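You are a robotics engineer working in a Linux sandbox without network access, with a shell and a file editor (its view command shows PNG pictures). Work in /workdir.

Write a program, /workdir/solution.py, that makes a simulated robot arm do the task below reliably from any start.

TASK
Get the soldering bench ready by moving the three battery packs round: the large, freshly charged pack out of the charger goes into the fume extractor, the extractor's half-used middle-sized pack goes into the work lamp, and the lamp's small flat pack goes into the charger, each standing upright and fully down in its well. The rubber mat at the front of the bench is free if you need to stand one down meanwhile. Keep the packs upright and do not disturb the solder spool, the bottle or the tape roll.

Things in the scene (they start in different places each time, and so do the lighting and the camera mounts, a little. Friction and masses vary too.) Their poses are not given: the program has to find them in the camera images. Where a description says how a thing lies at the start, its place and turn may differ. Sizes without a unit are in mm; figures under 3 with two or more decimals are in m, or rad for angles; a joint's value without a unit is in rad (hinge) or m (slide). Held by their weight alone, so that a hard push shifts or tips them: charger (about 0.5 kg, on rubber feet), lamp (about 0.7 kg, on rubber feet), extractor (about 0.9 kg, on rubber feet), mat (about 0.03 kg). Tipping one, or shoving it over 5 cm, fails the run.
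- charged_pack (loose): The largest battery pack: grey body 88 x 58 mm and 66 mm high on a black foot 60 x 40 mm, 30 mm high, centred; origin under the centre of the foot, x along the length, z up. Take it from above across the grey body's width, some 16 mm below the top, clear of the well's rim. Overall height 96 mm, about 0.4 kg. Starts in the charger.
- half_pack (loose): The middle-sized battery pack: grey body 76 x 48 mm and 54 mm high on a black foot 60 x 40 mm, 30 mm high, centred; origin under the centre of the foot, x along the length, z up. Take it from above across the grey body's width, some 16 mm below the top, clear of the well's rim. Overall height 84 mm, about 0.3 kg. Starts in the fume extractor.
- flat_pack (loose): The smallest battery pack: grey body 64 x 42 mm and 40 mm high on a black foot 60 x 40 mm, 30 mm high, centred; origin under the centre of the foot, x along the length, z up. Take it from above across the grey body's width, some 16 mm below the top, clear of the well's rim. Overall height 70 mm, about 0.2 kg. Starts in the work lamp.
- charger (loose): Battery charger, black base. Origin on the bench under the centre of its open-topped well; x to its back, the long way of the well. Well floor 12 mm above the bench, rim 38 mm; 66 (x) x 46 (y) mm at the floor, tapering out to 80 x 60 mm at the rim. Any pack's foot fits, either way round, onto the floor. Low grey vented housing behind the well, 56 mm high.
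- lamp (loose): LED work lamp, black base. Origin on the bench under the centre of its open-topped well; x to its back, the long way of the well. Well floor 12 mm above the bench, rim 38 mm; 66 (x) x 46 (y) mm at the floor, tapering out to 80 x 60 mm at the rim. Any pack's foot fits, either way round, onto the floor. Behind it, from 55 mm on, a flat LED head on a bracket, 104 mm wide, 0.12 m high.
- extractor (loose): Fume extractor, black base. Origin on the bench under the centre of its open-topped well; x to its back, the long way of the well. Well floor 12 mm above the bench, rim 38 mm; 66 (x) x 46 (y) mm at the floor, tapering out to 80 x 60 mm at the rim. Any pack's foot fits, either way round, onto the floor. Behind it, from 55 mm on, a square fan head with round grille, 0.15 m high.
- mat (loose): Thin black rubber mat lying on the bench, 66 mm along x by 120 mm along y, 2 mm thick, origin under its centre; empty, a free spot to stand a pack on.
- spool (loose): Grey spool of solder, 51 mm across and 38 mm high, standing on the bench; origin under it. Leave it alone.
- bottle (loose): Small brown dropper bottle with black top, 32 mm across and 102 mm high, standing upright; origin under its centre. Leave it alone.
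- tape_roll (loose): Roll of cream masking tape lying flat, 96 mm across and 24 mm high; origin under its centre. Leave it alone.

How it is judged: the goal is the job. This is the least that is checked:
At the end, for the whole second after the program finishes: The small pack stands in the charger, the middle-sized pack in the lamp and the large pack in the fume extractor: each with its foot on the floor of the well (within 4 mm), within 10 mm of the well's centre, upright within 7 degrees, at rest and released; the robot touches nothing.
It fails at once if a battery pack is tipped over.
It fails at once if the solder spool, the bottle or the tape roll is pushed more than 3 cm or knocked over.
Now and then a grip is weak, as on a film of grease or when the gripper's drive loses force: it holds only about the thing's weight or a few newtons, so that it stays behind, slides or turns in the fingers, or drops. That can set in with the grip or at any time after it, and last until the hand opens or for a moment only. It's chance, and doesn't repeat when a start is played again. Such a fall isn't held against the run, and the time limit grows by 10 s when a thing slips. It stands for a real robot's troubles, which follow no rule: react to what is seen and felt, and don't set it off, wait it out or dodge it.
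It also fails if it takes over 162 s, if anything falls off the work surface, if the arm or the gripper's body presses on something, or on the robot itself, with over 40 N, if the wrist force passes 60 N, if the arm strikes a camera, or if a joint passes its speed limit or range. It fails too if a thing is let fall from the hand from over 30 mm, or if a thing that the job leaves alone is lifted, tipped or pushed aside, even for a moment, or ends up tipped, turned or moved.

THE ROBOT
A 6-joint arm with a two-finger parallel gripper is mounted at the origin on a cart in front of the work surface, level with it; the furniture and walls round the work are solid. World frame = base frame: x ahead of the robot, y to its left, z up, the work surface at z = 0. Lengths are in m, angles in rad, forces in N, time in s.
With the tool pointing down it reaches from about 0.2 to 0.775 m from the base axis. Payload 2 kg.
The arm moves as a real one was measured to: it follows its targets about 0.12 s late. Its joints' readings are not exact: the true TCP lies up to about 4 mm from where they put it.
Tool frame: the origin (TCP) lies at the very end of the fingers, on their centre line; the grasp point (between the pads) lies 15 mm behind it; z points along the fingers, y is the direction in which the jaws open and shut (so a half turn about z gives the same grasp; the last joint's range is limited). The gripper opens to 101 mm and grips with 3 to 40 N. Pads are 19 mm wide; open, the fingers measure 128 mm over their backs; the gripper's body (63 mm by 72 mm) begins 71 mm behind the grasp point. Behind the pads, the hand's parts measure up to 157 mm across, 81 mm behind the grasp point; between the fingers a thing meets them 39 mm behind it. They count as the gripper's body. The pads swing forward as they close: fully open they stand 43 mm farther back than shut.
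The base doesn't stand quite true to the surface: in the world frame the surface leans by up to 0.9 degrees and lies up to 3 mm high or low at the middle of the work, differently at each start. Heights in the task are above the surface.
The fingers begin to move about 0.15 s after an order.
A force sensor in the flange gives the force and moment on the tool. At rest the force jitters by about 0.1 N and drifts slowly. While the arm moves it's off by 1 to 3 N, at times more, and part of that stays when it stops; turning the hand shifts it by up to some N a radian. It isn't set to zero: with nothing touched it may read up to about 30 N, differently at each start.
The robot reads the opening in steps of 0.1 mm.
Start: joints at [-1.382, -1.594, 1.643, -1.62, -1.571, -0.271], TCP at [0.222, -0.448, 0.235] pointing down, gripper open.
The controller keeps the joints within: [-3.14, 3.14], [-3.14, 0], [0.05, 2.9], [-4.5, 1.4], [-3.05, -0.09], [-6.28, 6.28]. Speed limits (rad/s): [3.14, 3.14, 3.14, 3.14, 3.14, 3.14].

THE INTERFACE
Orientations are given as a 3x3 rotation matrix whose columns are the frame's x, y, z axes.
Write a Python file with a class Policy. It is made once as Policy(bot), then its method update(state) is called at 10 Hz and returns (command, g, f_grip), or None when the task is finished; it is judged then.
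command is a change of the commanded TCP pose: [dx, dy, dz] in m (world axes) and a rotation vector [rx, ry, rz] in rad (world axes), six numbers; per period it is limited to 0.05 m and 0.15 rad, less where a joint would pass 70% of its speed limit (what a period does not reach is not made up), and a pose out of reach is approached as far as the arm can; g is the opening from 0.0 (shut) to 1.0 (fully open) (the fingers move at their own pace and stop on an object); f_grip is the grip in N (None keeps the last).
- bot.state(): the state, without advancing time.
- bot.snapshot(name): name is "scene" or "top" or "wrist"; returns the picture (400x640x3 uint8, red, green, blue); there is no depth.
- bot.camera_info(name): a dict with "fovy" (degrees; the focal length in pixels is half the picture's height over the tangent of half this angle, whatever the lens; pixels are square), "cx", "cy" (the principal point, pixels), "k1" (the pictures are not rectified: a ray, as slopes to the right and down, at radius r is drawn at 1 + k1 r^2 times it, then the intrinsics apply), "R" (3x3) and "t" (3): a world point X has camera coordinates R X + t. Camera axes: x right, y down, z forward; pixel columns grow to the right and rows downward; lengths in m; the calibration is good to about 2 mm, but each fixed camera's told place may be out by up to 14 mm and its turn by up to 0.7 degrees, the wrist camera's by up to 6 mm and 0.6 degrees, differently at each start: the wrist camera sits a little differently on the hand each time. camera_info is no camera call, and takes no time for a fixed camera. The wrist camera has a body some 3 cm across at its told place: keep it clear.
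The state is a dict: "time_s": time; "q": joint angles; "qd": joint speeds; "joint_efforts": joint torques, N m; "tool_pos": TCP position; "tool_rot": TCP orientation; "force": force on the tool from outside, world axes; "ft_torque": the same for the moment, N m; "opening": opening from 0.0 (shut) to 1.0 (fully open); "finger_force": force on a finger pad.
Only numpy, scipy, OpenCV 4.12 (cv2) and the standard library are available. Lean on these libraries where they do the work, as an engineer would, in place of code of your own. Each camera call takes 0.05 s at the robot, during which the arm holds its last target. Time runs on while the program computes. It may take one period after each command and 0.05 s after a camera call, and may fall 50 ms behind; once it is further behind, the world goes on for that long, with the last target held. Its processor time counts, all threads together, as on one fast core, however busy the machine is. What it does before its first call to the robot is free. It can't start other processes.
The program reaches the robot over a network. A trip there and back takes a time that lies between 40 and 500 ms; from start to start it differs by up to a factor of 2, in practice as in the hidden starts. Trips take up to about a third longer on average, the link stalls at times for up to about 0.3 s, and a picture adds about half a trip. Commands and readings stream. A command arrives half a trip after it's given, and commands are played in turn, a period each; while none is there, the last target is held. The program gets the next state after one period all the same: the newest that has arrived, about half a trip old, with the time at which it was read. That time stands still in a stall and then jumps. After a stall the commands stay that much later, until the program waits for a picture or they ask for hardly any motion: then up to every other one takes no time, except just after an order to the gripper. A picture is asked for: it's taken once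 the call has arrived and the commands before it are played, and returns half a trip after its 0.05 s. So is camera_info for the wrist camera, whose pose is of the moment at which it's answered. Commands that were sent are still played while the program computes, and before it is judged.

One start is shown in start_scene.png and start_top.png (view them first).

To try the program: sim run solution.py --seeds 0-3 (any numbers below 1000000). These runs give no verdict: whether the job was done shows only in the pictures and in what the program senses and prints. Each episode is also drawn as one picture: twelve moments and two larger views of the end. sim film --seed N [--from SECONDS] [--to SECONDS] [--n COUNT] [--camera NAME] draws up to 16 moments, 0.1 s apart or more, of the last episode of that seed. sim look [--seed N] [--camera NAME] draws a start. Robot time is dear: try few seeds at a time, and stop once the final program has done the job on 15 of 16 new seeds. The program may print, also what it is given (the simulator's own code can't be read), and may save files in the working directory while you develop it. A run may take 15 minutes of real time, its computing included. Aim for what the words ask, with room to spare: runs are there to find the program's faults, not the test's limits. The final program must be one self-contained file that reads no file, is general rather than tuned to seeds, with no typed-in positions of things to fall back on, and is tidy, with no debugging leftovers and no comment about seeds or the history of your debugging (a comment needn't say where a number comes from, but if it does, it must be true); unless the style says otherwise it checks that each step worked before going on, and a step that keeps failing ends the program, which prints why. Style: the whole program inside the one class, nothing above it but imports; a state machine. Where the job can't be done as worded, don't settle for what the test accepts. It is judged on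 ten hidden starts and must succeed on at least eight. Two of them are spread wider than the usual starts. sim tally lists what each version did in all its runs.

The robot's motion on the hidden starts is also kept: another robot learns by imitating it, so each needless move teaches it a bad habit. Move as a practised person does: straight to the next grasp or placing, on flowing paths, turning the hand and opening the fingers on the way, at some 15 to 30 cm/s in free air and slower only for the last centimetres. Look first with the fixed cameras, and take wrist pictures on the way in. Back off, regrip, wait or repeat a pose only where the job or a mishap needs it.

View /workdir/start_scene.png

View /workdir/start_top.png

```bash
cd /workdir; ls -la; sim --help; for c in run film look tally; do sim $c --help; done; python3 -V; nproc
```

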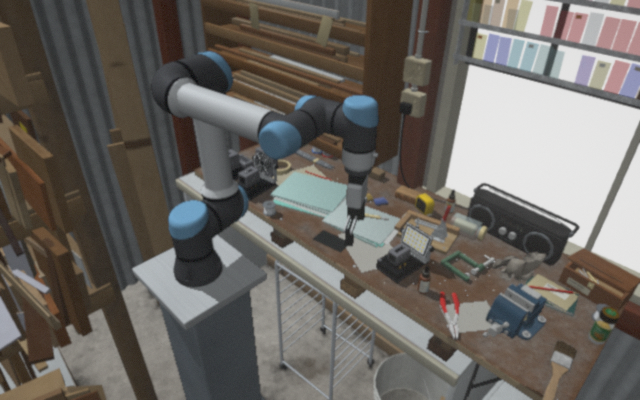

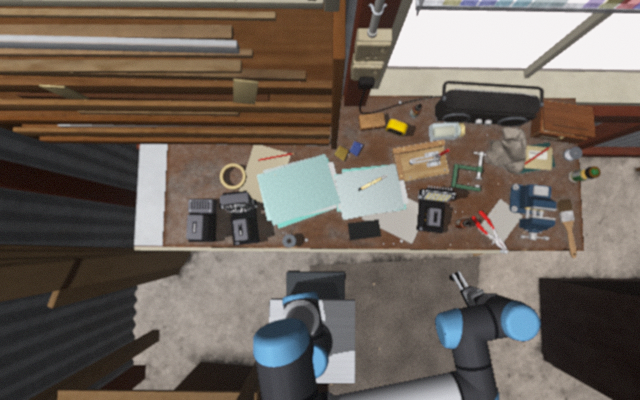

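```text
total 804
drwxr-xr-x  3 agent agent   4096 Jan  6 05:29 .
drwxr-xr-x 23 root  root    4096 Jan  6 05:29 ..
drwxr-xr-x  2 agent agent   4096 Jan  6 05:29 pics
-rw-r--r--  1 agent agent 400250 Jan  1  1970 start_scene.png
-rw-r--r--  1 agent agent 409225 Jan  1  1970 start_top.png
usage: sim [-h] {run,look,film,tally} ...

positional arguments:
  {run,look,film,tally}

options:
  -h, --help            show this help message and exit
usage: sim run [-h] [--seeds SEEDS] [--film] program

positional arguments:
  program

options:
  -h, --help     show this help message and exit
  --seeds SEEDS
  --film
usage: sim film [-h] [--seed SEED] [--from START] [--to STOP] [--n N]
                [--camera CAMERA]

options:
  -h, --help       show this help message and exit
  --seed SEED
  --from START
  --to STOP
  --n N
  --camera CAMERA
usage: sim look [-h] [--seed SEED] [--camera CAMERA]

options:
  -h, --help       show this help message and exit
  --seed SEED
  --camera CAMERA
usage: sim tally [-h] [program]

positional arguments:
  program

options:
  -h, --help  show this help message and exit
Python 3.13.15
4
```

```bash
cd /workdir; for s in 1 2 3; do sim look --seed $s; done; sim look --seed 1 --camera wrist; ls pics; python3 -c "
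import cv2,scipy,numpy;print(cv2.__version__,scipy.__version__,numpy.__version__)
a=cv2.imread('start_top.png');cv2.imwrite('/tmp/z.png',cv2.resize(a[130:270,160:500],None,fx=5,fy=5,interpolation=cv2.INTER_CUBIC))"; pip list 2>/dev/null
```

View /tmp/z.png

```text
picture: /workdir/pics/look_1.png
picture: /workdir/pics/look_2.png
picture: /workdir/pics/look_3.png
picture: /workdir/pics/look_4.png
look_1.png
look_2.png
look_3.png
look_4.png
4.12.0 1.16.1 2.3.5
```

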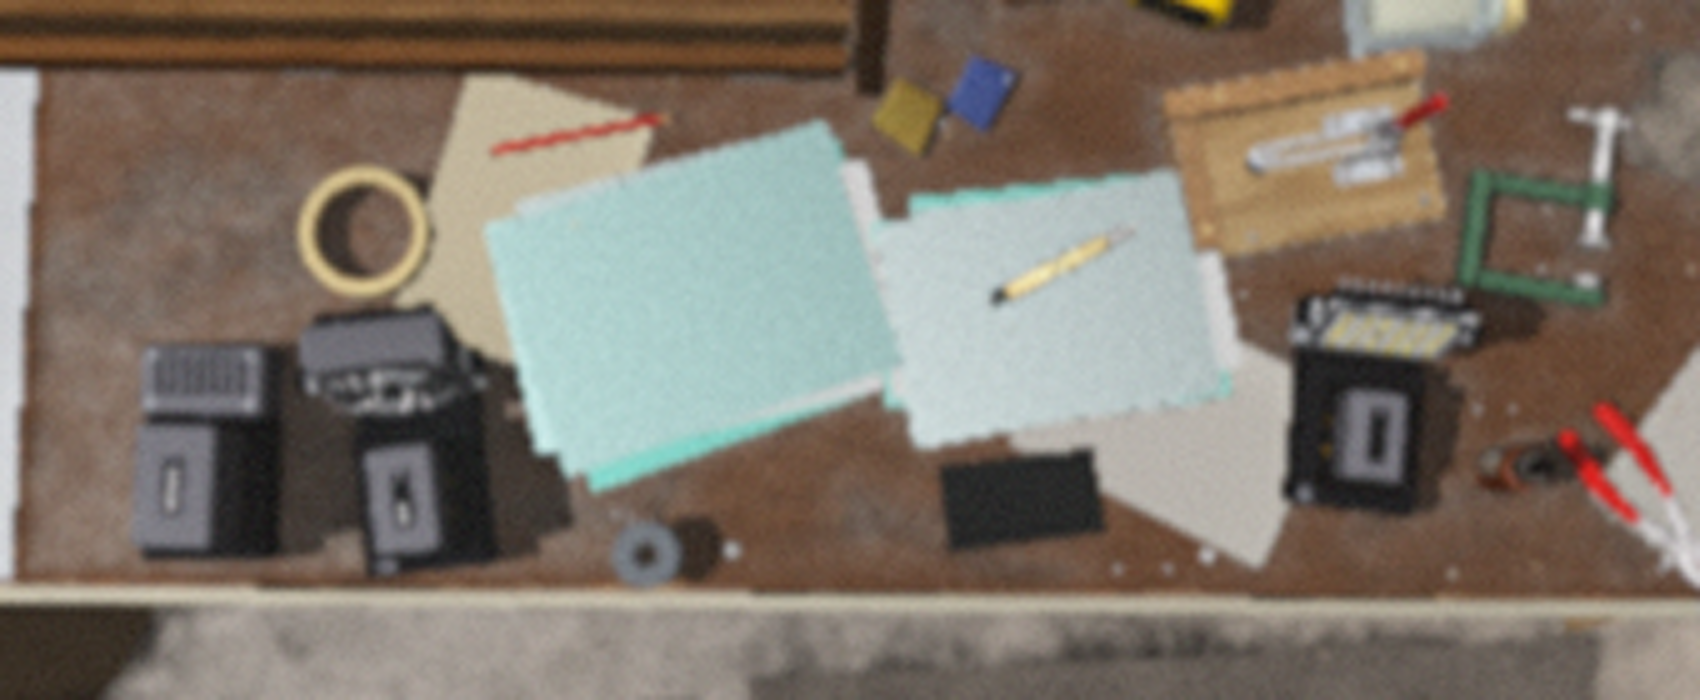

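View /workdir/pics/look_1.png

View /workdir/pics/look_2.png

View /workdir/pics/look_4.png

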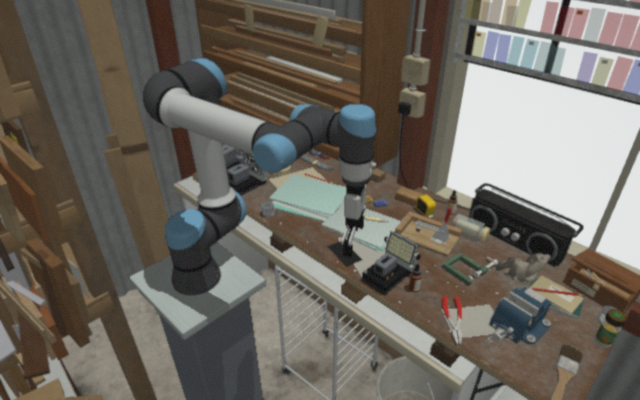

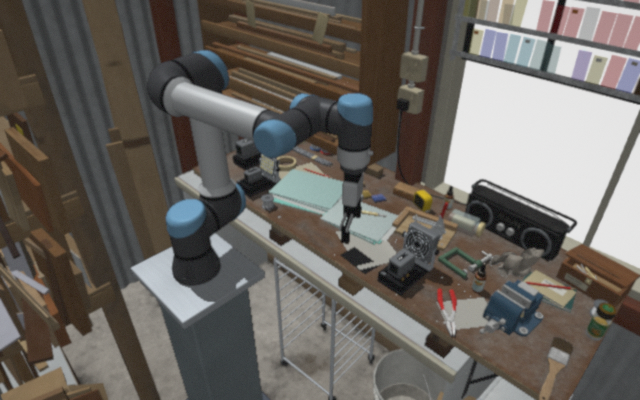

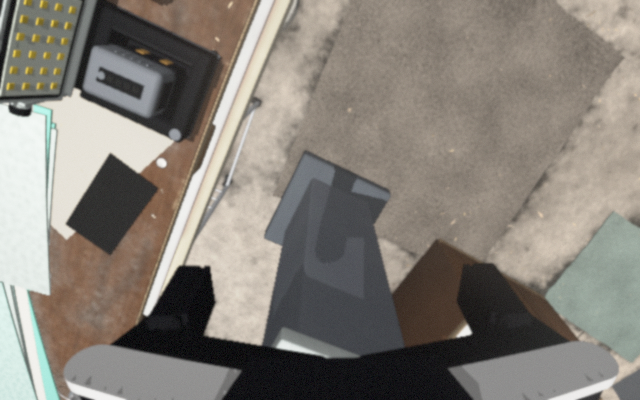

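```bash
cd /workdir; mkdir -p d; for s in $(seq 0 23); do p=$(sim look --seed $s --camera top | awk '{print $2}'); cp $p d/top_$s.png; done
python3 -c "
import cv2,numpy as np
for k in range(2):
  ims=[cv2.resize(cv2.imread(f'd/top_{s}.png')[125:275,140:520],None,fx=2,fy=2,interpolation=cv2.INTER_CUBIC) for s in range(12*k,12*k+12)]
  cv2.imwrite(f'/tmp/z{k}.png',np.vstack([np.hstack(ims[i:i+2]) for i in range(0,12,2)]))
"
cat > probe0.py <<'E'
import numpy as np
class Policy:
    def __init__(s,bot):
        s.bot=bot
        np.set_printoptions(precision=4,suppress=True)
        print(bot.state())
        for c in ('top','scene','wrist'): print(c,bot.camera_info(c), bot.state()['time_s'])
        s.n=0
    def update(s,st):
        s.n+=1
        print(st['time_s'],s.bot.state()['time_s'])
        if s.n>4: return None
        return [0]*6,1.0,None
E
sim run probe0.py --seeds 1
```

View /tmp/z0.png

View /tmp/z1.png

```text
seed 1: ran (1.82 s)
  peaks (forces smoothed over 0.04 s; joint_speed as a share of its limit): {'wrist_N': 0.02, 'joint_speed': 0.0}
  printed:
    {'time_s': 0.0, 'q': array([-1.3823, -1.5939,  1.6434, -1.6203, -1.5708, -0.2713]), 'qd': array([-0.0002,  0.0007, -0.0024, -0.0006,  0.0034,  0.0025]), 'joint_efforts': array([  0.3047, -21.0961, -22.4926,  -2.4682,   0.0735,   0.0547]), 'tool_pos': array([ 0.2219, -0.4481,  0.235 ]), 'tool_rot': array([[ 0.4438, -0.8961, -0.    ],
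           [-0.8961, -0.4438, -0.    ],
           [ 0.    ,  0.    , -1.    ]]), 'force': array([ 0.5874, -5.3275, -2.2115]), 'ft_torque': array([ 0.0214,  0.0109, -0.0008]), 'finger_force': 0.0, 'opening': 1.0}
    top {'fovy': 58.370834471554275, 'cx': 322.6448351006527, 'cy': 202.84833749570373, 'k1': -0.007562856036782778, 'R': array([[-0.019 , -0.9998,  0.001 ],
           [-0.9981,  0.0189, -0.0593],
           [ 0.0593, -0.0021, -0.9982]]), 't': array([-0.0249,  0.4879,  1.318 ])} 0.0
    scene {'fovy': 48.176863681453774, 'cx': 321.56469786434565, 'cy': 202.94463844967146, 'k1': -0.04391000449052038, 'R': array([[ 0.6994, -0.7147, -0.0131],
           [-0.4128, -0.3889, -0.8236],
           [ 0.5835,  0.5814, -0.567 ]]), 't': array([-0.3951,  0.2435,  1.3982])} 0.0
    wrist {'fovy': 54.86147952786823, 'cx': 322.37725677359924, 'cy': 199.55444507291475, 'k1': -0.08159857759165662, 'R': array([[-0.8958, -0.4445,  0.0004],
           [-0.4067,  0.82  ,  0.4027],
           [-0.1793,  0.3606, -0.9153]]), 't': array([0.009, 0.377, 0.613])} 0.0417
    0.0417 0.0417
    0.1333 0.1333
    0.2417 0.2417
    0.3417 0.3417
    0.4417 0.4417
seed 1 drawn, picture: /workdir/pics/film_1_1.png
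1 run
```

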